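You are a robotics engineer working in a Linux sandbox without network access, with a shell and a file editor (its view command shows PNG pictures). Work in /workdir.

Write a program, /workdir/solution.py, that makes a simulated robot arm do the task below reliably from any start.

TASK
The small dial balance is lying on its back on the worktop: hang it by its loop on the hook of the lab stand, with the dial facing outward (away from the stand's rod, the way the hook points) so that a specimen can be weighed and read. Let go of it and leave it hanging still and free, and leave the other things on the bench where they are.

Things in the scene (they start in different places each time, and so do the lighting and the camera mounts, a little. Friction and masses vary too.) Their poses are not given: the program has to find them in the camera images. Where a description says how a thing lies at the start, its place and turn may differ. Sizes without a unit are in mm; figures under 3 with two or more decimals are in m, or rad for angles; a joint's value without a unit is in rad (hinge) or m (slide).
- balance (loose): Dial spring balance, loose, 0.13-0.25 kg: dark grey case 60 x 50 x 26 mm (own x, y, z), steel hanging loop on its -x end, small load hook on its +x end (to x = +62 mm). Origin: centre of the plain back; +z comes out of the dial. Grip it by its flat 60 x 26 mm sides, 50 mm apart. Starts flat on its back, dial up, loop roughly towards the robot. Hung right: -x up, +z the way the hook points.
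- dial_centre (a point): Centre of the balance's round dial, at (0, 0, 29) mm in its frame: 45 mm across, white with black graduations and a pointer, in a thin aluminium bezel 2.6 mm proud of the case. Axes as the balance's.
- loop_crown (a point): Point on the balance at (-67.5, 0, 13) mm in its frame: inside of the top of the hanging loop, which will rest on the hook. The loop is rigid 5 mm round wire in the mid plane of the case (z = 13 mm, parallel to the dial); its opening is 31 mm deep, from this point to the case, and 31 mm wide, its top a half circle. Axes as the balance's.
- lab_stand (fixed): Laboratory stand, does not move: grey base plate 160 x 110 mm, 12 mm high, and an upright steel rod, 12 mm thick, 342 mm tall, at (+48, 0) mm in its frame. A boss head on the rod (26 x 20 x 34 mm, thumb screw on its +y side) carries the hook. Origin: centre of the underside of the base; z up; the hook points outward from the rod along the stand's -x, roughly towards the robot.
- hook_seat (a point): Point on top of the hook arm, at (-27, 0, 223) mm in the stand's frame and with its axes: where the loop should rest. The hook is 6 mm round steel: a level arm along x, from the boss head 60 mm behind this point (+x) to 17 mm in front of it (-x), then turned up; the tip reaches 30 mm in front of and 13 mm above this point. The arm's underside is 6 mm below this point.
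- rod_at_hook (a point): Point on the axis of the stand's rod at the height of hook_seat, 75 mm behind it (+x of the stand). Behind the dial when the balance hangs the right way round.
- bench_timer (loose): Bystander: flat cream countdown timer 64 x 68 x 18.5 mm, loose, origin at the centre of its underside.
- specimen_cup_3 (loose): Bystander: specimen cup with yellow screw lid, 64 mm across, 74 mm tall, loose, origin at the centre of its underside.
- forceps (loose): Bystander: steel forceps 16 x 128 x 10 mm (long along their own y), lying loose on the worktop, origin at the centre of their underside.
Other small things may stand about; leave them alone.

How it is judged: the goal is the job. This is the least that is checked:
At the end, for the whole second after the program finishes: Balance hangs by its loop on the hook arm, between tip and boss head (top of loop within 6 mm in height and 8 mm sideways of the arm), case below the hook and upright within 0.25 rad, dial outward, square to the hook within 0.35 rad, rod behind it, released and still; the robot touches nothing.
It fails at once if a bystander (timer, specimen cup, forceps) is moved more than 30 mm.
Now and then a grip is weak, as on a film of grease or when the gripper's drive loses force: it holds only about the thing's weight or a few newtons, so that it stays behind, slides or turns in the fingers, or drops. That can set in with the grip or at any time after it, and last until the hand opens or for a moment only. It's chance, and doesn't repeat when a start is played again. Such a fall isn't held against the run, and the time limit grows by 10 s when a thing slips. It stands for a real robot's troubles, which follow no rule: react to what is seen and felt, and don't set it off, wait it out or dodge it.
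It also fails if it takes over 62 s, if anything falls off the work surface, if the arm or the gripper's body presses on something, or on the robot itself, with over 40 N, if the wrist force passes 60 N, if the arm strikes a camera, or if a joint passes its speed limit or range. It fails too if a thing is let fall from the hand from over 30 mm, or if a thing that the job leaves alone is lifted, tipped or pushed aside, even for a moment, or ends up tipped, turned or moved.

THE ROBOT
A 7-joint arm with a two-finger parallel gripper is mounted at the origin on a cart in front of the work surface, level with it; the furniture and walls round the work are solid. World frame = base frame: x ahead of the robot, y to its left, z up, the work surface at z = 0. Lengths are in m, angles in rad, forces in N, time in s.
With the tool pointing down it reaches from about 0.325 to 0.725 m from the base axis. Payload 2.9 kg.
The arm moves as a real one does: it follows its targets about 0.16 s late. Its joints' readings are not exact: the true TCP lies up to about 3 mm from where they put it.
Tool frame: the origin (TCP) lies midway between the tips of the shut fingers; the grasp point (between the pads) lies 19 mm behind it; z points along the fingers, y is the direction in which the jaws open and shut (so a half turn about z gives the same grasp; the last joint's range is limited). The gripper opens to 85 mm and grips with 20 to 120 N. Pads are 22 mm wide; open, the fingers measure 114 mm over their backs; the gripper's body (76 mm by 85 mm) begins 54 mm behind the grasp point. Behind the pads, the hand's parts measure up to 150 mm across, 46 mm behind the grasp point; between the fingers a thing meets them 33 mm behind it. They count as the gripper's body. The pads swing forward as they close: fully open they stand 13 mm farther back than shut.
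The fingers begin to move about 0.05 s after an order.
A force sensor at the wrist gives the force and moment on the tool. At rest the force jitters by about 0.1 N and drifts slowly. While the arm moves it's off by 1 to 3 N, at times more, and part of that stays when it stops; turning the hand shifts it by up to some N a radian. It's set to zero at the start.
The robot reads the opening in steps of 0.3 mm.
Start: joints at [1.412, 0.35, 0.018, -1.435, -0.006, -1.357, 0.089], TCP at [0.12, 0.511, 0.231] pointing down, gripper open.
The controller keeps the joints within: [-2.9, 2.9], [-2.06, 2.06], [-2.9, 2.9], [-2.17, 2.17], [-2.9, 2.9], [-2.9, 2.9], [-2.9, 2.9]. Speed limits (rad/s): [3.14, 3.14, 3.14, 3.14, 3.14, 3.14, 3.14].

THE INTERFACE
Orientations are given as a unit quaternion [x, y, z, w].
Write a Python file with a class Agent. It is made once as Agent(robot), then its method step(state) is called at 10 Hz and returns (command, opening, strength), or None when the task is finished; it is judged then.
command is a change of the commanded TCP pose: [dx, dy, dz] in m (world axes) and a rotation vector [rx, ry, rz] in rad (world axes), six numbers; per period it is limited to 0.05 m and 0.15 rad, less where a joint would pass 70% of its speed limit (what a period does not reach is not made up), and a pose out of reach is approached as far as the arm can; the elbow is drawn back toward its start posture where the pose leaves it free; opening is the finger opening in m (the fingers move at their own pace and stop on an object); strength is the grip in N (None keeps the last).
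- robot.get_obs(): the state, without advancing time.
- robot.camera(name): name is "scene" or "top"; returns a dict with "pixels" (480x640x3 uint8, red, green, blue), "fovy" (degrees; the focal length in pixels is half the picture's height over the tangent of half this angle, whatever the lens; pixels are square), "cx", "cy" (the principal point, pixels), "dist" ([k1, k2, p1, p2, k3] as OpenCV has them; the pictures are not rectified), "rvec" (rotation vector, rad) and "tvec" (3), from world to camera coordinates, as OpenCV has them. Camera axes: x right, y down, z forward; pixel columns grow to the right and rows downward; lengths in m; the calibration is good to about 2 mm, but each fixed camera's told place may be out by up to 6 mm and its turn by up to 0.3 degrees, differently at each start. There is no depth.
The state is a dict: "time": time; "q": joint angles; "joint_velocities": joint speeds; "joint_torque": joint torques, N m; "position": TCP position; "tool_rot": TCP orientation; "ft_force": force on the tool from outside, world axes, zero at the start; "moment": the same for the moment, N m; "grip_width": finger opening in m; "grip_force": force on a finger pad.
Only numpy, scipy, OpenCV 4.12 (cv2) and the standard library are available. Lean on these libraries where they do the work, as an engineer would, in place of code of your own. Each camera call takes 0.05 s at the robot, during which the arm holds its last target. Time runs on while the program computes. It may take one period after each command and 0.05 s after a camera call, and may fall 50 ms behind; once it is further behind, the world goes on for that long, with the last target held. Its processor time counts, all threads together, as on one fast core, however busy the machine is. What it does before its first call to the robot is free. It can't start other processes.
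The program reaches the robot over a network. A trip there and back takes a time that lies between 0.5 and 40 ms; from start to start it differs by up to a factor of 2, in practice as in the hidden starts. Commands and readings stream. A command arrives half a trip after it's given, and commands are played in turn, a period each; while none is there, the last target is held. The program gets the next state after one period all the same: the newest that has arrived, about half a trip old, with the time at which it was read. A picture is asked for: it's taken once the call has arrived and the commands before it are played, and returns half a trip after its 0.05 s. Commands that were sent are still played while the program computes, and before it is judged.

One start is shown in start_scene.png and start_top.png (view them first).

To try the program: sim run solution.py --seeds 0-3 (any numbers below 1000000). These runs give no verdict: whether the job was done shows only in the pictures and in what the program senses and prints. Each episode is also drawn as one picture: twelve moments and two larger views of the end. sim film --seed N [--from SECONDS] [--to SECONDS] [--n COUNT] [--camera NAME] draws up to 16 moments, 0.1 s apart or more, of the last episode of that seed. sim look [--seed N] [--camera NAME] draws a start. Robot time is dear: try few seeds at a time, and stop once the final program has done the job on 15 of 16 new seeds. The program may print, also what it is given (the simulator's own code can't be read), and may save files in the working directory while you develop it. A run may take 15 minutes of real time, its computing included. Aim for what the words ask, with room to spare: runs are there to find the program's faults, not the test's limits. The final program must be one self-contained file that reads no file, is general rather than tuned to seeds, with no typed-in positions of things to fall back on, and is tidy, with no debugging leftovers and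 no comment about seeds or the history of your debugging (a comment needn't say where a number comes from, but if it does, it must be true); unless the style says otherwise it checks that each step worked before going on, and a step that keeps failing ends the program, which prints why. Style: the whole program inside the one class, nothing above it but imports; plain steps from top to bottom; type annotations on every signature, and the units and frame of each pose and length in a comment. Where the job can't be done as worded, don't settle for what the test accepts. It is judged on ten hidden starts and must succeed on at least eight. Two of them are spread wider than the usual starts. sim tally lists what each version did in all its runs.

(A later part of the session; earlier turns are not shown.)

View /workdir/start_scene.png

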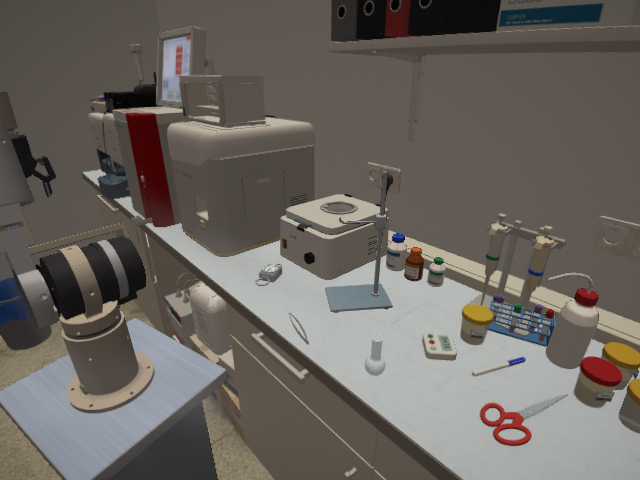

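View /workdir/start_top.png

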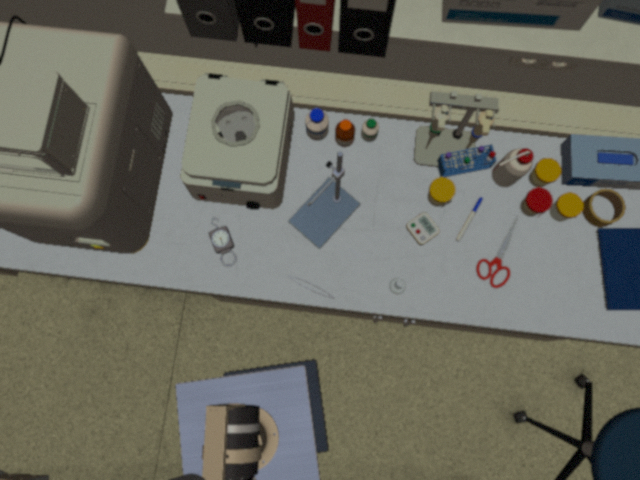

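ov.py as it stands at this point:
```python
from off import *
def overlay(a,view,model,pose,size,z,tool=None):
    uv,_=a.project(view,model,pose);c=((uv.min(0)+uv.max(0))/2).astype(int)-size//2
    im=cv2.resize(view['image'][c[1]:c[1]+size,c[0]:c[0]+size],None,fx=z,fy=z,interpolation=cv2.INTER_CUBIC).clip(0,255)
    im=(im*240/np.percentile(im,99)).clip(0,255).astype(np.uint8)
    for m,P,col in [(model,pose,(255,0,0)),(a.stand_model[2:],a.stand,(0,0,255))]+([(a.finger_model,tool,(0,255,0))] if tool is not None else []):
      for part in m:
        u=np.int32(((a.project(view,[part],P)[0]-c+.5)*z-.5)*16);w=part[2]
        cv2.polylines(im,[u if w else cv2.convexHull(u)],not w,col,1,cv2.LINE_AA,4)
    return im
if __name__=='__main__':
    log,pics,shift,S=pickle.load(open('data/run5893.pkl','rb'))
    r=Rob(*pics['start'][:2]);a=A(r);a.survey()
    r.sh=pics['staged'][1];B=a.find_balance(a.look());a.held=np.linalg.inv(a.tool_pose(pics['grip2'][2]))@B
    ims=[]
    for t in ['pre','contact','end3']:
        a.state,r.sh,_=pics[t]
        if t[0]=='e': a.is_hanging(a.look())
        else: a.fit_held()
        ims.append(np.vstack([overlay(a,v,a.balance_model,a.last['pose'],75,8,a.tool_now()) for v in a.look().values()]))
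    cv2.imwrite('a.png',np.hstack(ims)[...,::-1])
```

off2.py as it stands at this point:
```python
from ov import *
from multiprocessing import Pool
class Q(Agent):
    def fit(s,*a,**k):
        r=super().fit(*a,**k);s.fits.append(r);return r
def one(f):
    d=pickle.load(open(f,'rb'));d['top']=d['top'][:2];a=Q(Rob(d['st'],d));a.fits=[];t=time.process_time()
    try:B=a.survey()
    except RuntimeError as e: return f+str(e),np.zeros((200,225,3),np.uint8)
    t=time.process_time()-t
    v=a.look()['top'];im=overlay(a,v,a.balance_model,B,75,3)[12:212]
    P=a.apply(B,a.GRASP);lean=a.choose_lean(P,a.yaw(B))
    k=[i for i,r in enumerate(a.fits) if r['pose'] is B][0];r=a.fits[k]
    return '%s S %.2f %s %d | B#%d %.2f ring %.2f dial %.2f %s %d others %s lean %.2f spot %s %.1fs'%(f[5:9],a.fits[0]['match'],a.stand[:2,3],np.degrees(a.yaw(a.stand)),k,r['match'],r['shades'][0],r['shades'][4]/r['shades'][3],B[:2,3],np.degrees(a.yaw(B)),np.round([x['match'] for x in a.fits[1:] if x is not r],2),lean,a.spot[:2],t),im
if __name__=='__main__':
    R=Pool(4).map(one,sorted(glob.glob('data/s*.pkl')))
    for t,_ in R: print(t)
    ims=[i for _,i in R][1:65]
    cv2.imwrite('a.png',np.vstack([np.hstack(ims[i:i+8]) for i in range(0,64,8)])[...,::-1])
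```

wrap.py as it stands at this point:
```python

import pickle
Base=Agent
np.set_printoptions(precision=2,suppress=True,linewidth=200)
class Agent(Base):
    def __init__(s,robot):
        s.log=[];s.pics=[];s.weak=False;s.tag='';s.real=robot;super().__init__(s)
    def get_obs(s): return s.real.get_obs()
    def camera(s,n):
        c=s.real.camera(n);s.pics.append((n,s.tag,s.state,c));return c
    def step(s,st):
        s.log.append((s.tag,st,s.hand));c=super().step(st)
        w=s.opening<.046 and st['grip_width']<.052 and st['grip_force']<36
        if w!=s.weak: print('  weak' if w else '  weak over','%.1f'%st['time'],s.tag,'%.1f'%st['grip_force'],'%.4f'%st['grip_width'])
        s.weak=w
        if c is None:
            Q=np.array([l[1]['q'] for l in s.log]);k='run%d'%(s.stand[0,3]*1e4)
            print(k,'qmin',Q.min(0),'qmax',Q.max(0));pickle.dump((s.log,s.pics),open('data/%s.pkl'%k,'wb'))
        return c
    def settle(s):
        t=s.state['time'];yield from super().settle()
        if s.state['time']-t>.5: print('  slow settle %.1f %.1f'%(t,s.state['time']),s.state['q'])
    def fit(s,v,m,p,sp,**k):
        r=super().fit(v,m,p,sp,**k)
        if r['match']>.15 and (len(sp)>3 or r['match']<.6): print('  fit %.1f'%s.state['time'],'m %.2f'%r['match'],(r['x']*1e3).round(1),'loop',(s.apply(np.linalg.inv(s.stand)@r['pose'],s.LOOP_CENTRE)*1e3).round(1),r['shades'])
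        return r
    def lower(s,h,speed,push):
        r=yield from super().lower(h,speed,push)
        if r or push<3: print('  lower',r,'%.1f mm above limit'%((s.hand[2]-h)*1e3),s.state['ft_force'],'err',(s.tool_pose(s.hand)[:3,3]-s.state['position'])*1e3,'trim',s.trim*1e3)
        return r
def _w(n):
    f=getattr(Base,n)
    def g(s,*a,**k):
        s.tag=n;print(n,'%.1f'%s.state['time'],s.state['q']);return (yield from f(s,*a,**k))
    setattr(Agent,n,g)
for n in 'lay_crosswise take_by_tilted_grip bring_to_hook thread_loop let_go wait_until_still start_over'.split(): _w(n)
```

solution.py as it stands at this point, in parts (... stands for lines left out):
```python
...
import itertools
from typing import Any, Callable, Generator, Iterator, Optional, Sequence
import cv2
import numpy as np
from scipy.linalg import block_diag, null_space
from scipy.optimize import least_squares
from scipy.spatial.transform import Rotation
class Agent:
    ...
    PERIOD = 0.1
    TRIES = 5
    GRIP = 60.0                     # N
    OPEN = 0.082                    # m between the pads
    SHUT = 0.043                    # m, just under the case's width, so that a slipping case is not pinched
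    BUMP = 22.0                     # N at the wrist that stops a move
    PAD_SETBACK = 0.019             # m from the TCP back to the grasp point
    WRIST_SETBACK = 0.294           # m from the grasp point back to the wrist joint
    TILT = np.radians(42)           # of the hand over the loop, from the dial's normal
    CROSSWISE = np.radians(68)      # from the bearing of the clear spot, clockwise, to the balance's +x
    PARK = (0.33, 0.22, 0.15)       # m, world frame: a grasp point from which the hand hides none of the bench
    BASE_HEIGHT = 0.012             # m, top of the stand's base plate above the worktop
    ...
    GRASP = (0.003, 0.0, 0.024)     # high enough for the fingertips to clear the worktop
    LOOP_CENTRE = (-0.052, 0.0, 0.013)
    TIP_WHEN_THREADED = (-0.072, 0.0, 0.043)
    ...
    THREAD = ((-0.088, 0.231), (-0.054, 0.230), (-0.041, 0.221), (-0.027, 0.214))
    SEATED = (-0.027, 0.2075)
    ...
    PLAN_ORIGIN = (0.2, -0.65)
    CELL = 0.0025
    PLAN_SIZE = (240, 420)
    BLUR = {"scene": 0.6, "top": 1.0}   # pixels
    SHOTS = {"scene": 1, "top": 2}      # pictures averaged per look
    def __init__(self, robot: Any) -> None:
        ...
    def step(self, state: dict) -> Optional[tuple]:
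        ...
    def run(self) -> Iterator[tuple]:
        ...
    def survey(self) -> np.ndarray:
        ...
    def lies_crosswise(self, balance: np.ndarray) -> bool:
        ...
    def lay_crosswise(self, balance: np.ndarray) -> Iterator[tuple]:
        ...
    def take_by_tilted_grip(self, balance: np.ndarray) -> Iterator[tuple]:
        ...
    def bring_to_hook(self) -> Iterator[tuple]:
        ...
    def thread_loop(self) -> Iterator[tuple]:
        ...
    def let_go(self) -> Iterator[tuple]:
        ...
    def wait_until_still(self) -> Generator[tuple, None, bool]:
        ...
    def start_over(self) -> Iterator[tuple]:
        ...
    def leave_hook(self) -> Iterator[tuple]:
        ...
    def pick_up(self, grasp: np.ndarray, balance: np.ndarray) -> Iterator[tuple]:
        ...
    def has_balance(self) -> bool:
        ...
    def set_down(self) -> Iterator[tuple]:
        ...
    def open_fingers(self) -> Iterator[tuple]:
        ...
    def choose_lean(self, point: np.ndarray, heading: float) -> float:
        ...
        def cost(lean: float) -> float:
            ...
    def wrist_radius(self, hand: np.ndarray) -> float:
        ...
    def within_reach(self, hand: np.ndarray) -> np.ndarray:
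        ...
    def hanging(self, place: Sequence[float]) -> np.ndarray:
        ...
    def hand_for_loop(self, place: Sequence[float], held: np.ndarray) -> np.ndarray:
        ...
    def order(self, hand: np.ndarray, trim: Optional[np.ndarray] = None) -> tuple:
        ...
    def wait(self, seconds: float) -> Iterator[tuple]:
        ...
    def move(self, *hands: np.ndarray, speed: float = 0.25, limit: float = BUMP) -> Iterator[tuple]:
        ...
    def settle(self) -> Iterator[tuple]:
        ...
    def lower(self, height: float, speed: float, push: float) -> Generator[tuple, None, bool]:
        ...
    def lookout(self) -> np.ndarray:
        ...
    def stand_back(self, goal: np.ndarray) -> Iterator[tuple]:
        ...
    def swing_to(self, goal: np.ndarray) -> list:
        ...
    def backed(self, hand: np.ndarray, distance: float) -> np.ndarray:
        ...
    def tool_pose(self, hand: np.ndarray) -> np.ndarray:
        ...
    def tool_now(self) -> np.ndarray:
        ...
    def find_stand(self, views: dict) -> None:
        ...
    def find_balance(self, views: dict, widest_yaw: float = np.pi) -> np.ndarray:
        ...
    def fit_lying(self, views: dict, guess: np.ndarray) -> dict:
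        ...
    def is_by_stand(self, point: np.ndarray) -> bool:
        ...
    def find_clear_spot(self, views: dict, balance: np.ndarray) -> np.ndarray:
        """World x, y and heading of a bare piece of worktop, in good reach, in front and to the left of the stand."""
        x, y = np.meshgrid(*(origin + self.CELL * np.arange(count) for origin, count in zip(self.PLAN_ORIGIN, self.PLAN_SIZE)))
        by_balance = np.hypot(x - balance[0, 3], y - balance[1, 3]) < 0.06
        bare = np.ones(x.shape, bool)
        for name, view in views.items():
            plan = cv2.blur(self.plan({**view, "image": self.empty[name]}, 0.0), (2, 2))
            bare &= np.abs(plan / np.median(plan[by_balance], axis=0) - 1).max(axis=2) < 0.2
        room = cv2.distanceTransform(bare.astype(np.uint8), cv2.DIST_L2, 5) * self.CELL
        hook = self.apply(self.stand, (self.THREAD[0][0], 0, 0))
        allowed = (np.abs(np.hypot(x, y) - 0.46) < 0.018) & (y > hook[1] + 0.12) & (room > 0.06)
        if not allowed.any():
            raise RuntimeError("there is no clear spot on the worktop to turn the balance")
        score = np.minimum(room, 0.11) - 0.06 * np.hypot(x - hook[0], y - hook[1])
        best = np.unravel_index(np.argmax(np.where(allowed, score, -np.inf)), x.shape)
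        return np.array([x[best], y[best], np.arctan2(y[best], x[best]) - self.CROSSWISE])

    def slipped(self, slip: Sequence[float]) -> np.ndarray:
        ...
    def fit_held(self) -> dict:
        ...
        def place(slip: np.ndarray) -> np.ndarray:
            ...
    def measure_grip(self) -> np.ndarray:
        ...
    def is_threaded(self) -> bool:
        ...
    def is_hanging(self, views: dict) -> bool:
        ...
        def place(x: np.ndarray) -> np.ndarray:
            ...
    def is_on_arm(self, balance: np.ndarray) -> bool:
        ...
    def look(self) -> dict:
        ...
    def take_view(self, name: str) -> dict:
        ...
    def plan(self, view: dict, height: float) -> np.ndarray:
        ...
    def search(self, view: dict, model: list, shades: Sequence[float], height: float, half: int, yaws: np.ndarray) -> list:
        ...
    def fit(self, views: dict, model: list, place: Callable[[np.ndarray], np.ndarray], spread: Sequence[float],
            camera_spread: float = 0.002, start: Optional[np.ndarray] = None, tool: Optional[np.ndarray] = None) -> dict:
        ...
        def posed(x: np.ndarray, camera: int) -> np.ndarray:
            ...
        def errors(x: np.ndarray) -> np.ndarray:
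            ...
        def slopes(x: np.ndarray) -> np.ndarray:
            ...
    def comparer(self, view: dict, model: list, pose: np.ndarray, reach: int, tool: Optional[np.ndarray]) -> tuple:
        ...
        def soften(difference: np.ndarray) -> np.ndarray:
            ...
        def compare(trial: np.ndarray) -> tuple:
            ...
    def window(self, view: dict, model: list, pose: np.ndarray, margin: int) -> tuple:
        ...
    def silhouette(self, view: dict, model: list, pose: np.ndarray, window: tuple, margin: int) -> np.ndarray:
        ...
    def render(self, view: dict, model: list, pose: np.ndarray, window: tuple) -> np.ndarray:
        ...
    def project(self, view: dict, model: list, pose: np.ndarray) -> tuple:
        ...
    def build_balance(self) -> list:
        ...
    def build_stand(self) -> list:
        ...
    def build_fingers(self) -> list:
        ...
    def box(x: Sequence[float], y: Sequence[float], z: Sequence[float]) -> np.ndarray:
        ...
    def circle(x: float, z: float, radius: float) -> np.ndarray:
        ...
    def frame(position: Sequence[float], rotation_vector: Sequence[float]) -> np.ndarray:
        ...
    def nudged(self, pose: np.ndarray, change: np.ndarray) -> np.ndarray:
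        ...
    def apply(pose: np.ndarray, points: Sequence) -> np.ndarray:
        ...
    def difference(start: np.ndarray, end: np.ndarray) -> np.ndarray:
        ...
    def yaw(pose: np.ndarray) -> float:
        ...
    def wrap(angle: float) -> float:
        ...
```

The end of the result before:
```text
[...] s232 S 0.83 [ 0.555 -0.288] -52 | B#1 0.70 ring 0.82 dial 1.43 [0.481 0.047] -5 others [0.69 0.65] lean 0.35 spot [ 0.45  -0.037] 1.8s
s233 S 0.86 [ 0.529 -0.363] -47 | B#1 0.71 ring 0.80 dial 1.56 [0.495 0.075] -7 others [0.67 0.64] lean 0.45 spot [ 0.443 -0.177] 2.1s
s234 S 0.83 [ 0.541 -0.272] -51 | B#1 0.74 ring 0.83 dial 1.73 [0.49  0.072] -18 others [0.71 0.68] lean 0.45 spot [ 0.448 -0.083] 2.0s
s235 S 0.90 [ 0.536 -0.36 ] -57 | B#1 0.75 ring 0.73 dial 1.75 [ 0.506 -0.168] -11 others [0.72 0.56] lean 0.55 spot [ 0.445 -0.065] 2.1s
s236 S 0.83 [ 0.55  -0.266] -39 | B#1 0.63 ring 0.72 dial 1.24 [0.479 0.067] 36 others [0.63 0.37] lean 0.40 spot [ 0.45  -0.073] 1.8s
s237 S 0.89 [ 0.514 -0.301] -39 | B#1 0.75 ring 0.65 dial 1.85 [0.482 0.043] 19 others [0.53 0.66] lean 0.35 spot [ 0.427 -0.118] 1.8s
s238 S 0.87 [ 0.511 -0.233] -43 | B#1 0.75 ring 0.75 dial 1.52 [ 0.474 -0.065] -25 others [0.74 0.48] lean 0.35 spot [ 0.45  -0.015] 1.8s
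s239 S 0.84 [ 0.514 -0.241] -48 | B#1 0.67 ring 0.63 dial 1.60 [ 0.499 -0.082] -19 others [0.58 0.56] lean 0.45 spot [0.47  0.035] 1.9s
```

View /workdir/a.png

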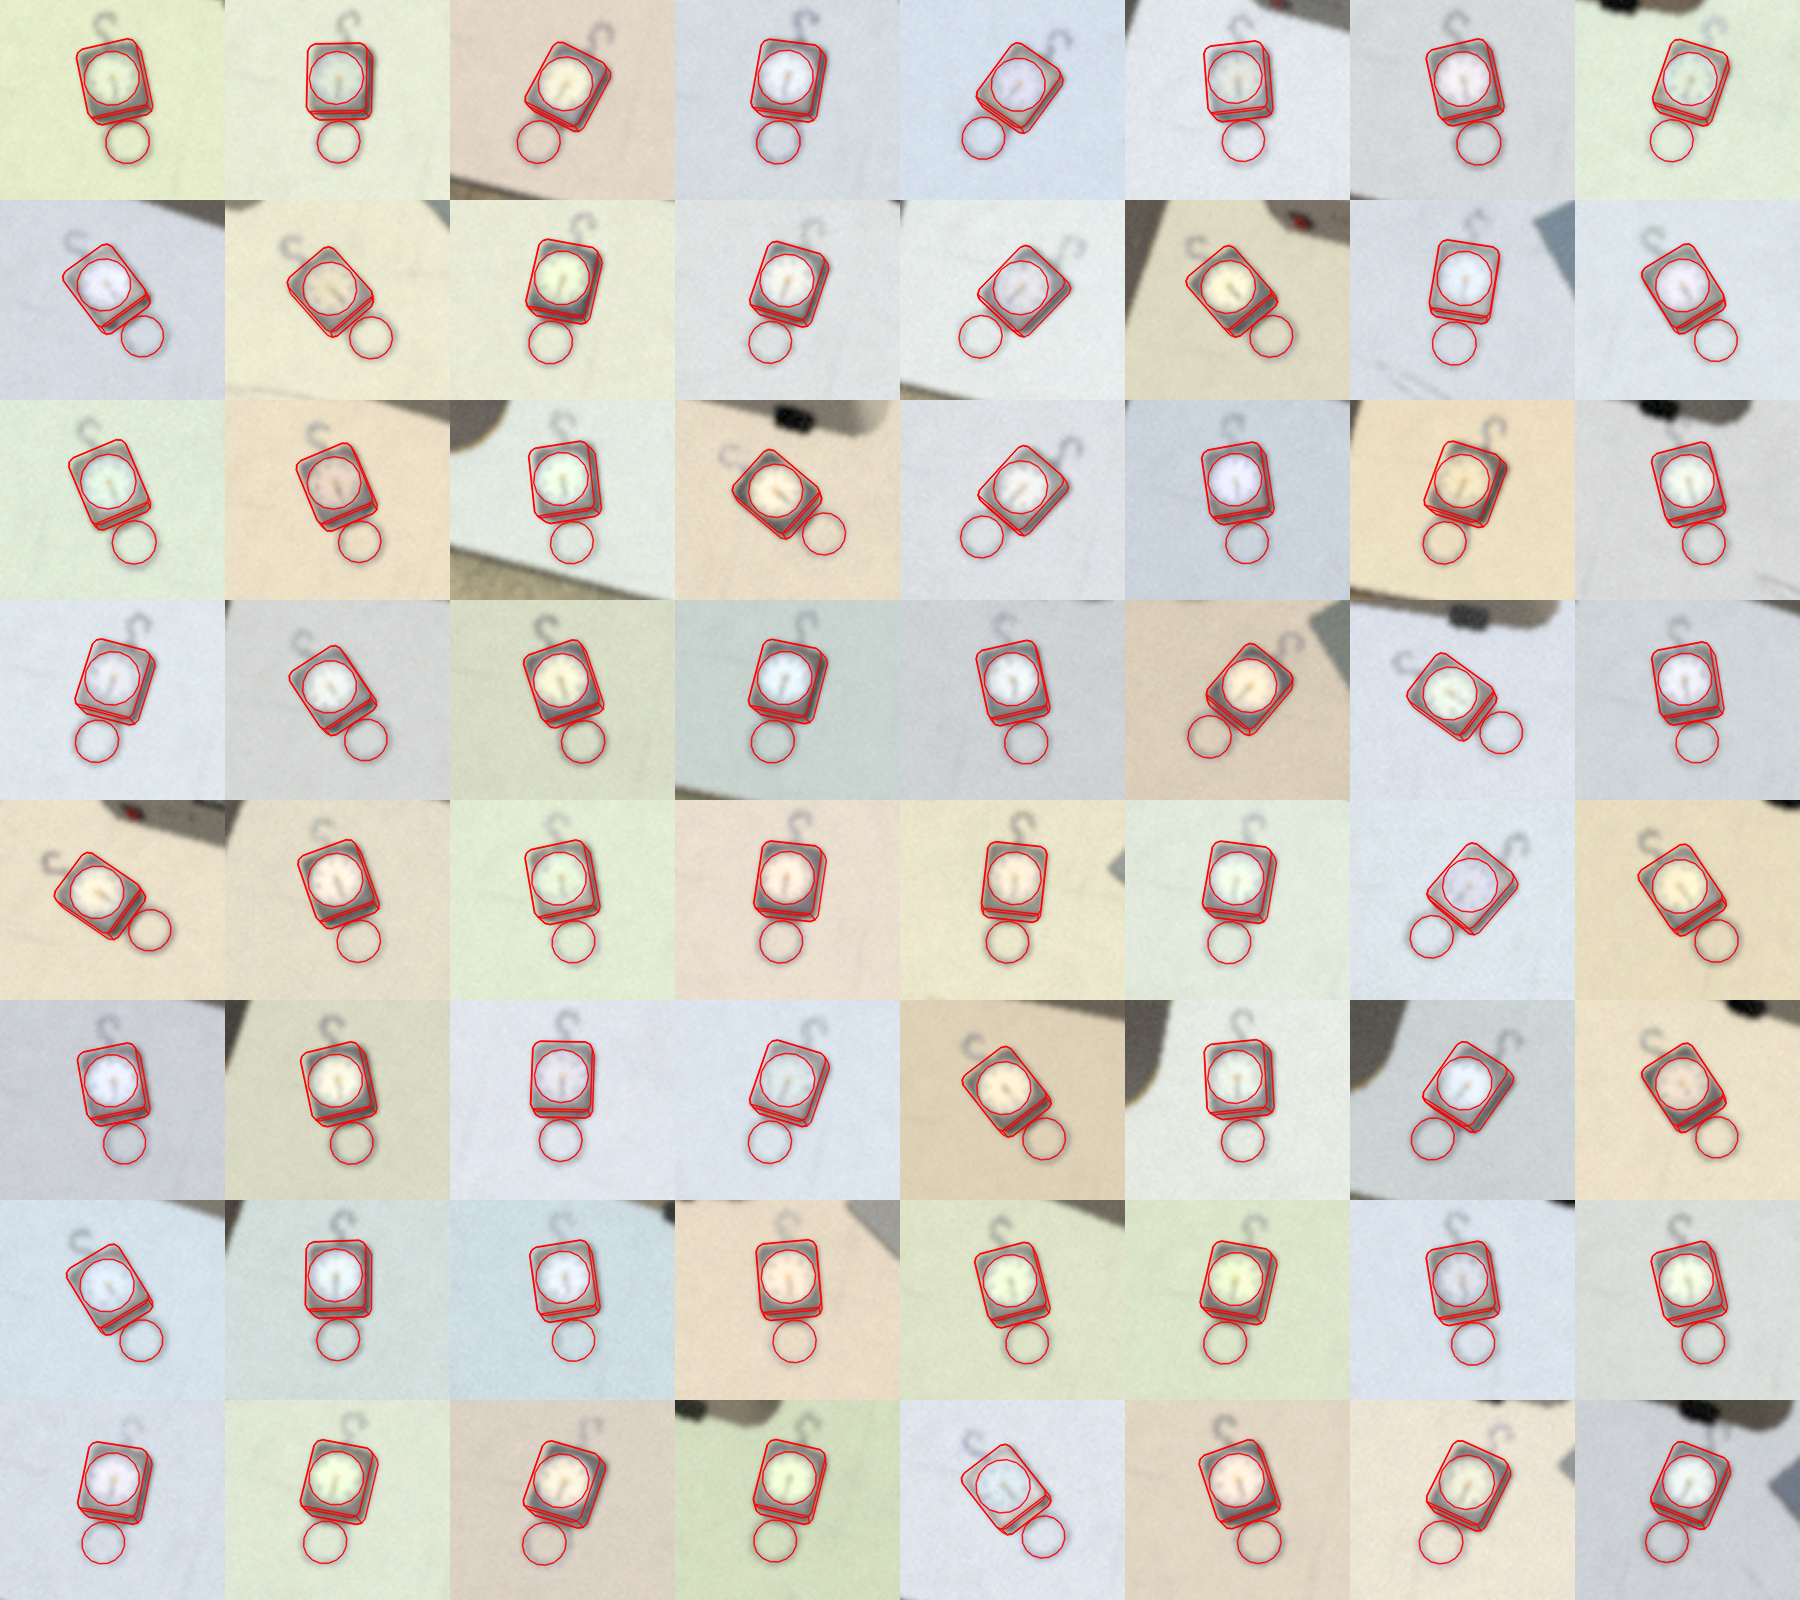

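```bash
cd /workdir; cat > sp.py <<'E'
from ov import *
from multiprocessing import Pool
import solution
def one(n):
    d=pickle.load(open('data/s%03d.pkl'%n,'rb'));d['top']=d['top'][:2];a=Agent(Rob(d['st'],d));m=[];o=cv2.distanceTransform
    cv2.distanceTransform=lambda b,*k:(m.append(b),o(b,*k))[1]
    a.survey();cv2.distanceTransform=o
    im=a.plan(a.look()['scene'],0).clip(0,255).astype(np.uint8);im2=im.copy();im2[m[0]==0]=(255,0,0)
    c=tuple(int(v) for v in (a.spot[:2]-a.PLAN_ORIGIN)/a.CELL);cv2.circle(im2,c,30,(0,0,255));cv2.circle(im,c,30,(0,0,255))
    f=lambda i:cv2.resize(i[100:340,20:170].transpose(1,0,2)[::-1,::-1],None,fx=1.85,fy=1.85)
    return np.hstack([f(im),f(im2)])
R=Pool(4).map(one,[229,233,1,203,223,0,205,237,12,14,103,239])
cv2.imwrite('a.png',np.vstack([np.hstack(R[i:i+2]) for i in range(0,12,2)])[...,::-1])
E
OMP_NUM_THREADS=1 python3 sp.py
```

View /workdir/a.png

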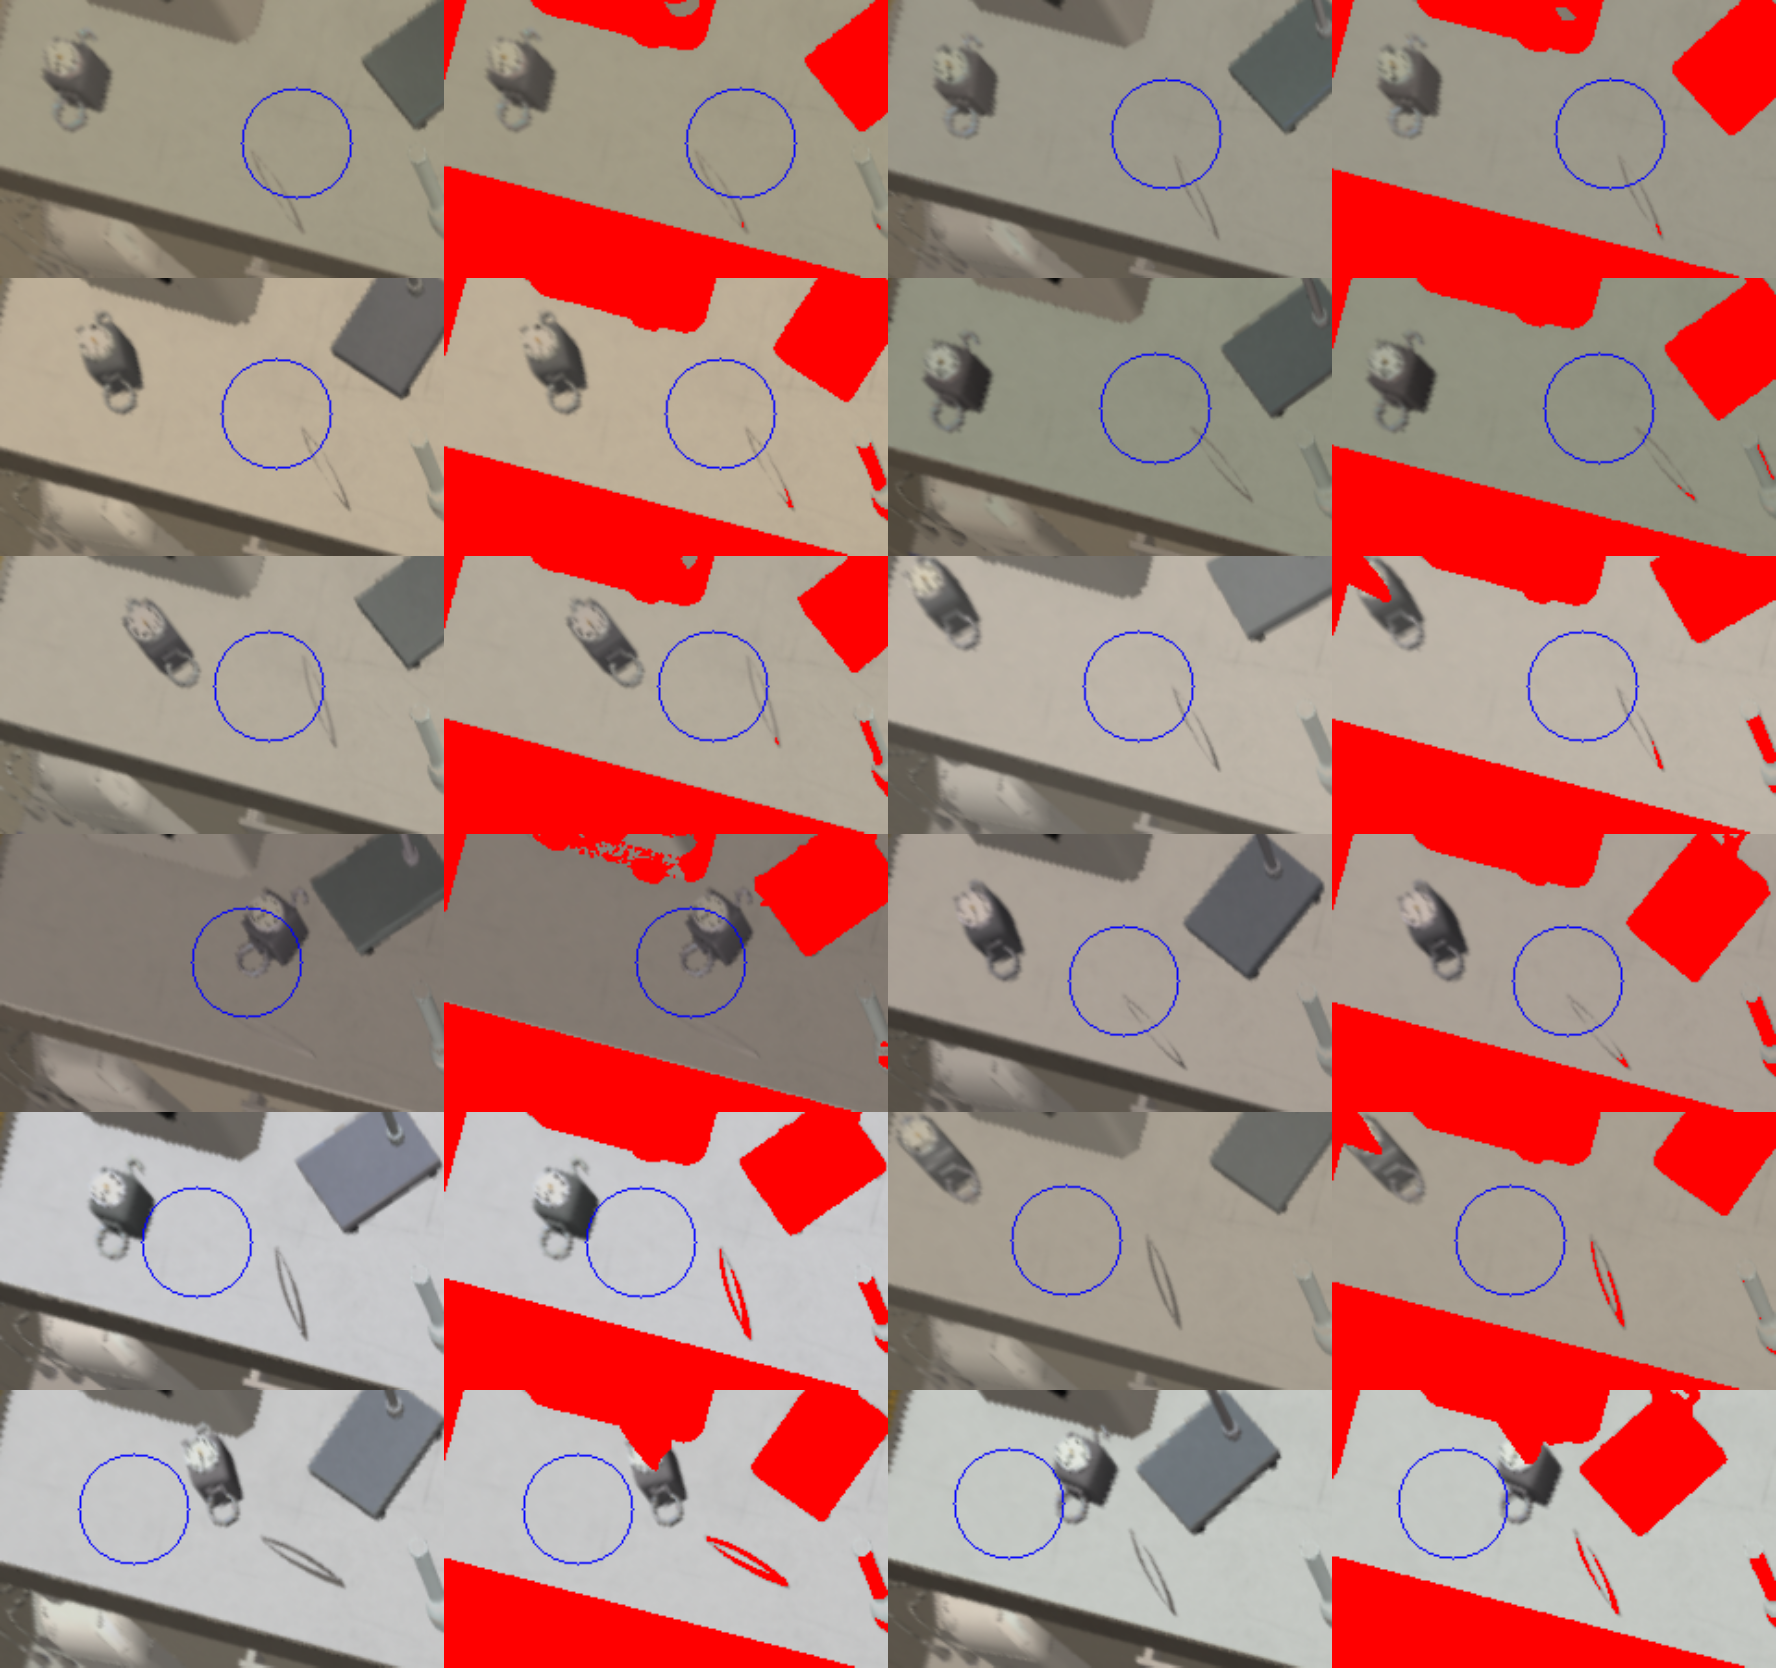

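```bash
cd /workdir; python3 - <<'E'
s=open('solution.py').read()
def rep(a,b):
    global s
    assert s.count(a)==1,a
    s=s.replace(a,b)
def between(a,b,new):
    global s
    i=s.index(a);j=s.index(b,i);s=s[:i]+new+s[j:]
between("        bare = np.ones(x.shape","        room = cv2",'''        plans = {name: self.plan({**view, "image": self.empty[name]}, 0.0) for name, view in views.items()}
        bare = np.all([np.abs(cv2.blur(plan, (2, 2)) / np.median(plan[by_balance], axis=0) - 1).max(axis=2) < 0.2
                       for plan in plans.values()], axis=0)
        grey = plans["scene"].mean(axis=2)  # thin steel shows only as faint lines, and only in the sharper camera
        bare &= np.abs(grey - cv2.medianBlur(grey.astype(np.uint8), 9)) < 0.05 * grey
''')
rep("- 0.06 * np.hypot(x - hook[0], y - hook[1])","- 0.2 * np.abs(y)  # roomy, and straight ahead of the robot")
rep("> 1.17 *","> 1.12 *")
open('solution.py','w').write(s)
E
export OMP_NUM_THREADS=1 OPENBLAS_NUM_THREADS=1; python3 off2.py | sed 's/.*spot//' | cut -d']' -f1 | xargs; python3 sp.py
```

View /workdir/a.png

```text
[0.465 0. [0.458 0. [0.463 0. [0.46 0. [0.458 0. [0.463 0. [0.463 0. [0.46 0. [0.463 0. [0.465 0. [0.468 0. [0.453 0. [0.46 0. [0.468 0. [0.458 0. [0.46 0. [0.458 0. [0.458 0. [0.463 0. [0.458 0. [0.468 0.032 [0.465 0. [0.458 0. [0.463 0. [0.463 0.017 [0.463 0. [0.463 0. [0.46 0. [0.46 0. [0.465 0. [0.463 0. [0.468 0.042 [0.458 0. [0.463 0. [0.458 0. [0.46 0. [0.458 0. [0.463 0. [0.455 0. [0.458 0. [0.463 0. [0.46 0. [0.46 0. [0.458 0. [0.455 0. [0.465 0. [0.463 0. [0.463 0. [0.465 0. [0.455 0. [0.463 0. [0.468 0. [0.453 0. [0.46 0. [0.463 0. [0.463 0. [0.468 0. [0.455 0. [0.458 0. [0.468 0. [0.463 0. [0.465 0. [0.458 0. [0.455 0. [0.468 0.032
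```

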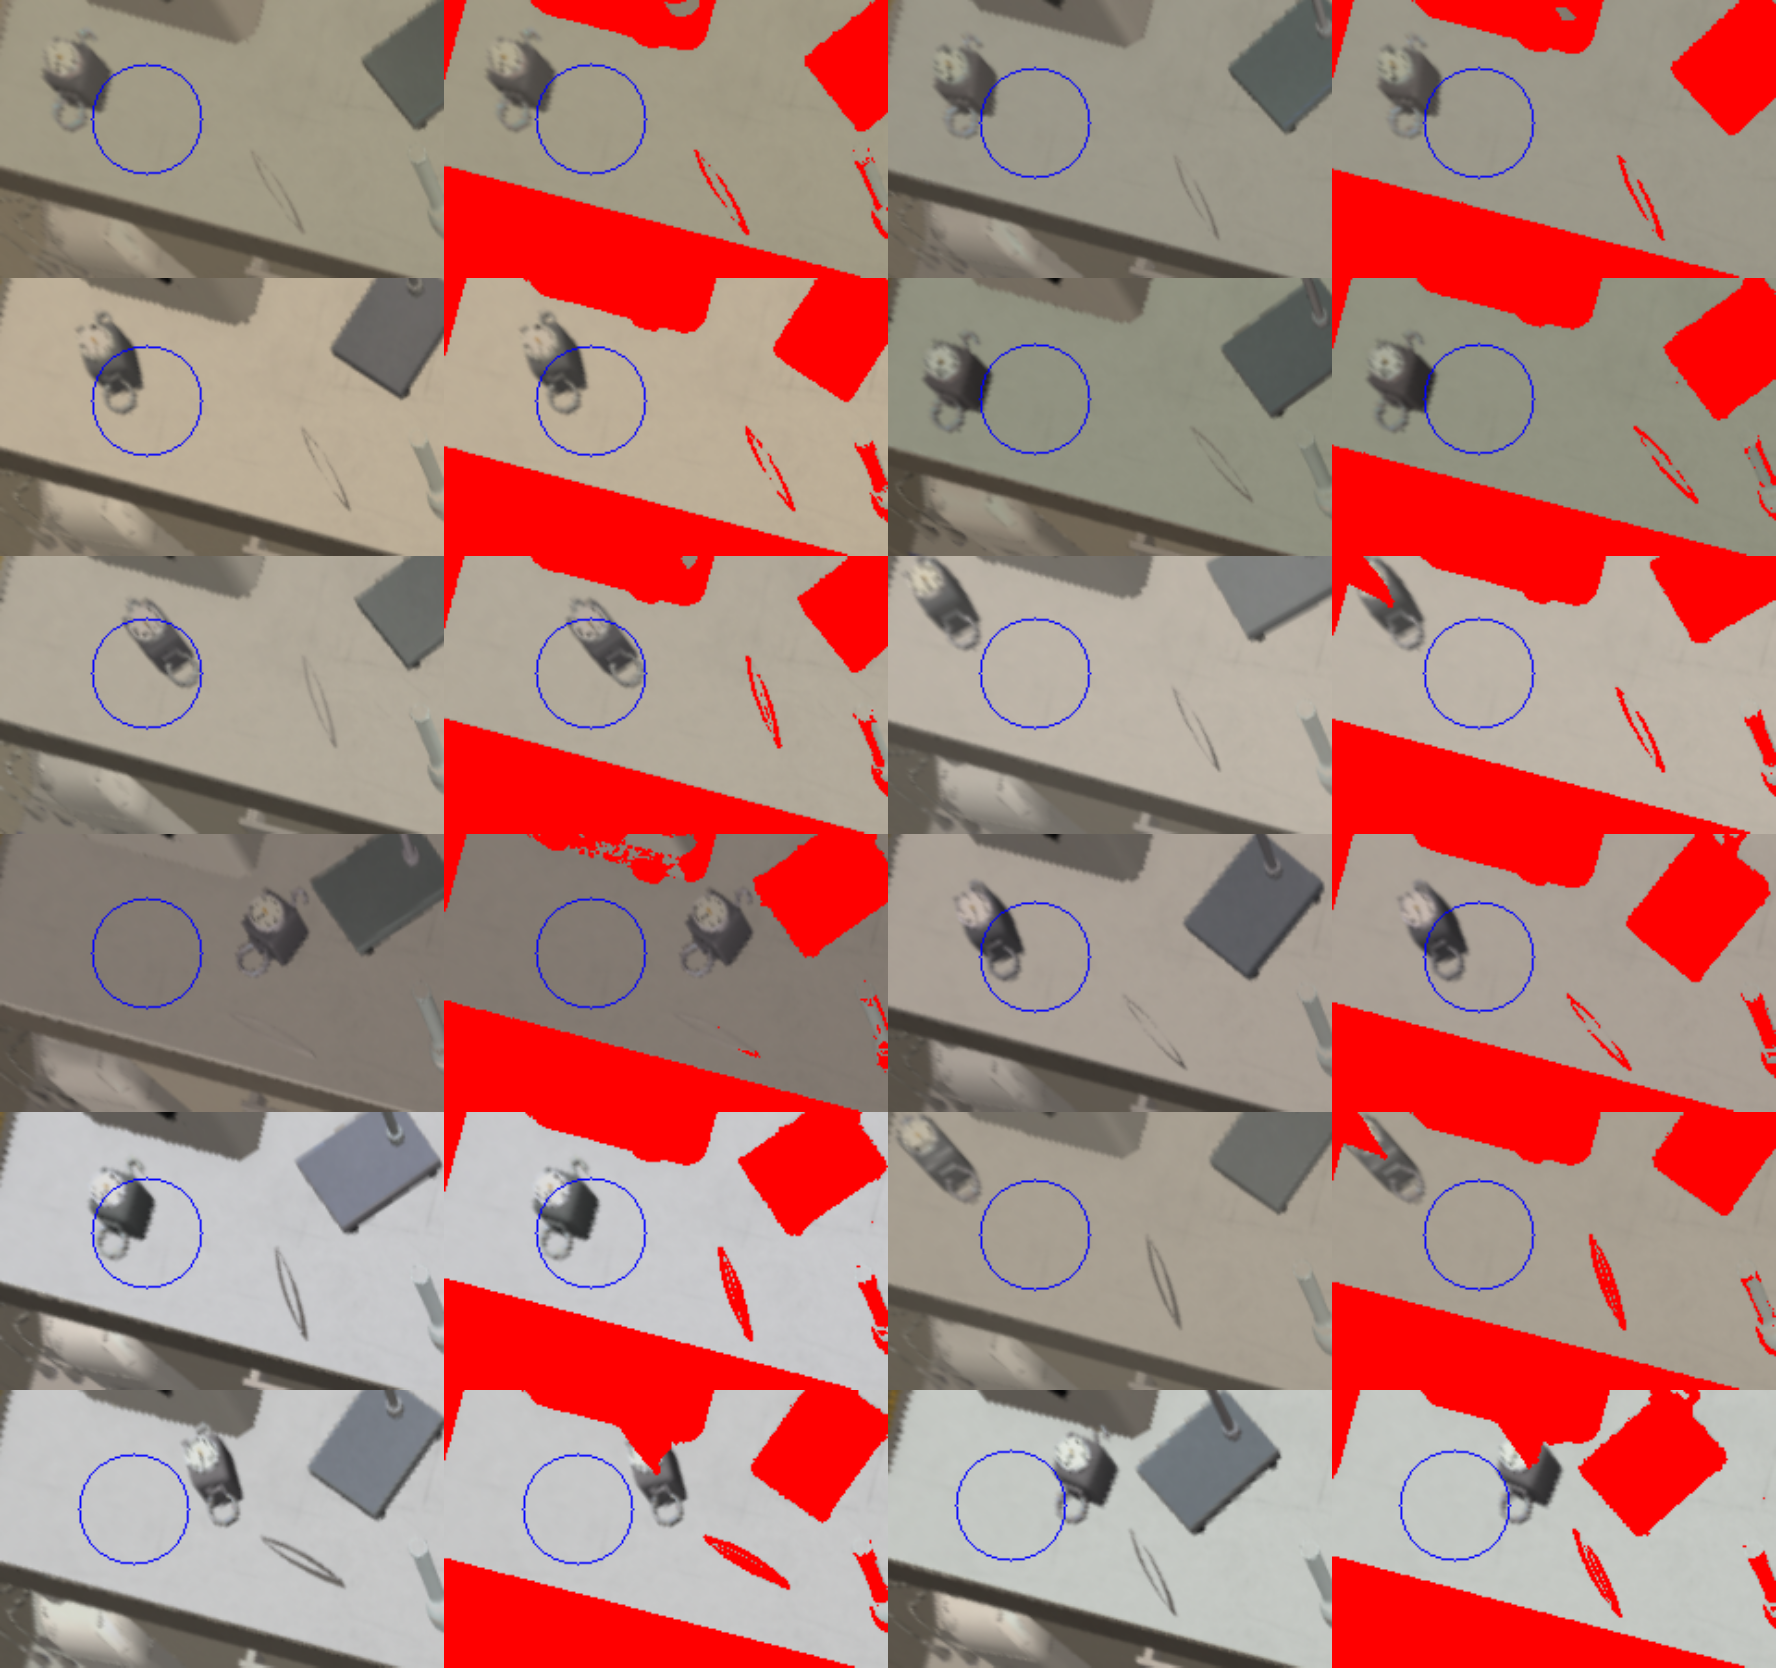

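```bash
cd /workdir; sed -i "s/st\['grip_width'\]<.052/st['grip_width']<.05/" wrap.py; cat solution.py wrap.py > d.py; for s in 219 220 239 208 222 216 103 212; do sim run d.py --seeds $s > r$s.txt; grep -v '^1 run\|printed:\|^    [a-z_]* [0-9.]* \[\|drawn' r$s.txt; done
```

```text
seed 219: ran (35.38 s, 3.57 s of it while the program computed)
  peaks (forces smoothed over 0.04 s; joint_speed as a share of its limit): {'wrist_N': 15.56, 'joint_speed': 0.69}
      lower True 3.0 mm above limit [-4.26  1.81 12.02] err [ 0.01  0.01 -0.44] trim [-0.43  0.78  0.  ]
      fit 14.3 m 0.47 [ -0.3   1.2 -45. ] loop [-240.4  190.5   13. ] [0.9  0.54 0.37 0.68 0.96]
      slow settle 22.8 24.6 [ 0.84  0.39 -1.13 -2.17  0.87 -0.03 -0.41]
      fit 24.6 m 0.61 [  7.3   1.1   6.8 -51.5] loop [-94.    3.2 221.4] [0.89 0.77 0.79 0.63 1.65]
      lower True 2.5 mm above limit [-0.5   0.78 -0.3 ] err [-0.21  0.24  0.81] trim [-0.64 -3.55  0.  ]
      fit 30.5 m 0.44 [  7.   -0.6   6.5 -34.2] loop [-27.2   1.8 203.8] [0.97 0.83 1.04 0.59 0.95]
      fit 33.1 m 0.59 [  2.    0.7   0.7  20.4 -10.9 -51.7] loop [-27.7  -0.7 205.5] [1.   0.64 1.   0.99 0.95]
    The balance hangs still on the hook.
    run5167 qmin [ 0.31  0.13 -1.28 -2.17 -0.94 -1.36 -0.93] qmax [ 1.41  0.79  0.02 -1.43  0.87  0.02  1.8 ]
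seed 220: ran (35.02 s, 3.43 s of it while the program computed)
  peaks (forces smoothed over 0.04 s; joint_speed as a share of its limit): {'wrist_N': 10.23, 'joint_speed': 0.77}
      slow settle 4.1 5.1 [-0.    0.31 -0.15 -2.06  0.95 -0.54 -1.53]
      lower True 6.0 mm above limit [-2.    0.56  7.34] err [-0.3   0.02  2.1 ] trim [ 3.34 -5.    0.  ]
      slow settle 24.0 25.4 [ 0.7   0.43 -0.98 -2.16  0.23  0.04  0.26]
      fit 25.4 m 0.59 [  4.3  -1.8   2.1 -48.1] loop [-89.    3.9 225.6] [0.82 0.63 0.85 0.85 0.67]
      lower True 5.3 mm above limit [0.82 0.19 1.5 ] err [-0.31  0.15 -0.64] trim [-0.6  -1.04  0.  ]
      fit 32.7 m 0.61 [  0.1  -0.4   2.2  93.5  -9.5 -14.2] loop [-29.2   0.4 207.4] [0.91 0.53 0.82 0.95 0.95]
    The balance hangs still on the hook.
    run5504 qmin [-0.06  0.13 -1.23 -2.16 -0.92 -1.36 -1.72] qmax [ 1.41  1.2   0.02 -1.43  1.14  0.07  1.63]
seed 239: ran (33.86 s, 3.62 s of it while the program computed)
  peaks (forces smoothed over 0.04 s; joint_speed as a share of its limit): {'wrist_N': 23.28, 'joint_speed': 0.61}
      fit 0.0 m 0.58 [  0.5   2.3 404.6] loop [-177.    76.7   13. ] [1.03 0.38 0.38 0.81 1.18]
      fit 0.0 m 0.56 [   0.4    1.2 -352.7] loop [-169.2   64.1   13. ] [0.81 0.41 0.39 0.91 1.33]
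      lower True 4.0 mm above limit [-3.04  0.55  7.77] err [-0.    0.05 -0.07] trim [-0.42  0.77  0.  ]
      weak 22.2 bring_to_hook 31.7 0.0493
      slow settle 23.2 23.8 [ 1.08  0.74 -1.22 -2.17  0.08 -0.13  0.93]
      fit 23.8 m 0.68 [  0.1   3.9  -1.4 -25.5] loop [-86.6  -1.2 230.4] [0.73 0.5  0.96 0.77 0.36]
      lower True 3.3 mm above limit [-0.14 -0.2   1.54] err [0.68 0.49 0.41] trim [-0.66 -2.12  0.  ]
      weak over 29.4 let_go 30.0 0.0493
      fit 31.5 m 0.66 [  1.    1.9   1.7  64.9  29.3 -91.8] loop [-28.7  -1.9 206.5] [0.86 0.4  0.85 1.09 0.86]
    The balance hangs still on the hook.
    run5138 qmin [ 0.32  0.13 -1.24 -2.17 -0.92 -1.36 -0.96] qmax [ 1.41  0.87  0.02 -1.43  0.34 -0.04  1.8 ]
seed 208: ran (35.9 s, 3.34 s of it while the program computed)
  peaks (forces smoothed over 0.04 s; joint_speed as a share of its limit): {'wrist_N': 12.17, 'joint_speed': 0.73}
      fit 0.0 m 0.49 [  -2.9   -0.1 -302.5] loop [-303.2  272.2   13. ] [1.07 0.49 2.95 0.72 1.01]
      slow settle 4.2 5.2 [-0.12  0.42 -0.07 -1.89  0.85 -0.78 -1.76]
      lower True 4.0 mm above limit [-2.55  0.01  9.23] err [-0.11  0.11  0.6 ] trim [ 2.97 -1.77  0.  ]
      slow settle 24.6 25.6 [ 0.75  0.65 -1.04 -2.07 -0.07 -0.04  0.85]
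      fit 25.6 m 0.67 [  2.    0.8   1.7 -45.6] loop [-89.1   0.8 227.7] [0.72 0.57 0.83 0.9  0.56]
      lower True 5.3 mm above limit [-0.06  0.22  1.01] err [-0.32  0.43  0.25] trim [ 0.71 -1.34  0.  ]
      fit 32.8 m 0.62 [   0.1    3.5    0.7   48.7   16.4 -104. ] loop [-27.7  -3.5 207.4] [0.88 0.57 0.87 0.86 0.92]
    The balance hangs still on the hook.
    run5733 qmin [-0.17  0.13 -1.2  -2.16 -0.91 -1.36 -1.8 ] qmax [ 1.41  1.19  0.09 -1.43  0.98 -0.02  1.68]
seed 222: ran (24.25 s, 6.98 s of it while the program computed)
  peaks (forces smoothed over 0.04 s; joint_speed as a share of its limit): {'wrist_N': 26.47, 'joint_speed': 0.52}
      fit 0.0 m 0.58 [ -0.5   2.9 264.4] loop [-348.7  380.2   13. ] [1.13 0.45 0.57 0.86 1.66]
      fit 0.0 m 0.52 [  -0.7    1.9 -157.3] loop [-345.1  348.2   13. ] [0.93 0.51 0.51 0.85 1.56]
    Try 1 failed at 5.0 s: something is in the hand's way.
      fit 6.4 m 0.56 [ -0.4   2.9 150.4] loop [-347.2  385.9   13. ] [0.92 0.47 0.35 0.82 1.51]
    Try 2 failed at 9.5 s: something is in the hand's way.
      fit 10.9 m 0.56 [ -0.4   2.8 142.2] loop [-347.1  386.3   13. ] [0.91 0.48 0.36 0.82 1.52]
    Try 3 failed at 14.0 s: something is in the hand's way.
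      fit 15.4 m 0.56 [ -0.6   3.  127.1] loop [-347.   387.3   13. ] [0.92 0.48 0.37 0.82 1.52]
    Try 4 failed at 18.4 s: something is in the hand's way.
      fit 19.8 m 0.56 [ -0.4   3.  144.6] loop [-347.1  386.3   13. ] [0.92 0.48 0.37 0.82 1.51]
    Try 5 failed at 22.9 s: something is in the hand's way.
    Stopped: every try failed.
    run5233 qmin [ 0.81  0.13 -0.81 -2.1  -0.48 -1.36  0.09] qmax [ 1.46  0.64  0.02 -1.43  0.17 -0.44  1.77]
seed 216: ran (36.79 s, 3.27 s of it while the program computed)
  peaks (forces smoothed over 0.04 s; joint_speed as a share of its limit): {'wrist_N': 15.21, 'joint_speed': 0.56}
      lower True 4.0 mm above limit [-3.39  0.73  8.98] err [-0.01  0.01 -0.46] trim [-0.44  0.75  0.  ]
      slow settle 23.1 24.1 [ 0.71  0.66 -1.   -2.03 -0.09 -0.04  0.86]
      fit 24.1 m 0.65 [  0.    0.8   3.2 -44.6] loop [-90.2   3.4 230.4] [0.83 0.58 0.82 1.09 0.73]
      lower True 10.1 mm above limit [-1.04 -0.56  0.62] err [-1.23 -2.74  0.32] trim [ 0.13 -0.4   0.  ]
      fit 30.1 m 0.61 [-1.7 -1.2  1.5 78.1 27.5 28.4] loop [-28.5   1.2 209.2] [0.88 0.54 0.86 1.01 0.88]
    The balance hangs still on the hook.
    run5913 qmin [ 0.24  0.13 -1.2  -2.16 -0.93 -1.36 -0.97] qmax [ 1.41  0.98  0.02 -1.43  0.64 -0.04  1.75]
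seed 103: ran (35.96 s, 3.59 s of it while the program computed)
  peaks (forces smoothed over 0.04 s; joint_speed as a share of its limit): {'wrist_N': 12.05, 'joint_speed': 0.69}
      fit 0.0 m 0.57 [   0.4    0.3 -321. ] loop [-184.3  106.5   13. ] [0.86 0.53 0.43 0.81 1.26]
      fit 0.0 m 0.52 [ -1.3   2.8 466.1] loop [-195.  115.   13.] [0.95 0.38 0.48 0.82 1.22]
      slow settle 4.6 5.6 [-0.11  0.3  -0.26 -2.04  0.76 -0.52 -1.21]
      lower True 5.0 mm above limit [-3.74  2.33  8.37] err [-0.18  0.08  1.65] trim [ 1.21 -1.15  0.  ]
      fit 15.6 m 0.49 [ -0.1  -0.3 -51.3] loop [-209.5  225.2   13. ] [0.9  0.47 1.   0.63 1.04]
      slow settle 24.4 25.4 [ 0.52  0.38 -0.89 -2.15  0.26  0.04  0.16]
      fit 25.4 m 0.51 [  7.5  -4.8   7.8 -30. ] loop [-96.4   8.1 222.7] [0.91 0.67 0.98 0.29 0.7 ]
      lower True 4.1 mm above limit [-1.25  0.8   0.5 ] err [ 0.17  0.1  -0.59] trim [-0.79 -4.11  0.  ]
      fit 33.1 m 0.54 [ -0.2   2.1   2.   50.6  20.6 -72.2] loop [-29.   -2.1 207.7] [1.02 0.34 1.06 0.97 0.99]
    The balance hangs still on the hook.
    run5362 qmin [-0.2   0.13 -1.26 -2.16 -0.93 -1.36 -1.38] qmax [ 1.41  1.08  0.02 -1.43  0.93  0.06  1.69]
seed 212: ran (37.38 s, 3.32 s of it while the program computed)
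  peaks (forces smoothed over 0.04 s; joint_speed as a share of its limit): {'wrist_N': 12.9, 'joint_speed': 0.69}
      fit 0.0 m 0.59 [  -1.    -0.9 -416. ] loop [-178.4   68.9   13. ] [0.85 0.75 0.51 0.66 1.01]
      slow settle 4.5 5.5 [-0.35  0.3  -0.22 -2.05  0.82 -0.44 -1.2 ]
      lower True 7.0 mm above limit [-3.28  1.26 10.27] err [-0.31  0.19  3.6 ] trim [0.65 1.19 0.  ]
      fit 15.3 m 0.50 [ -0.2   0.2 -29.1] loop [-339.3  269.    13. ] [0.87 0.55 0.3  0.63 0.99]
      slow settle 24.4 25.8 [ 0.03  0.29 -0.56 -2.1   0.3   0.03 -0.08]
      fit 25.8 m 0.59 [ -1.8   0.6   7.9 -84.2] loop [-91.7   0.6 231.6] [0.77 0.72 0.87 0.47 2.03]
      lower True 3.7 mm above limit [-0.68  0.44  0.5 ] err [-0.19  0.21 -0.27] trim [-0.39 -0.57  0.  ]
      fit 33.5 m 0.68 [ -0.3   1.3   2.2  20.1  32.  -35. ] loop [-29.2  -1.3 207.8] [0.84 0.62 0.75 0.64 0.86]
    The balance hangs still on the hook.
    run5264 qmin [-0.46  0.13 -1.28 -2.16 -0.9  -1.36 -1.39] qmax [ 1.41  1.16  0.02 -1.43  1.01  0.21  1.61]
```

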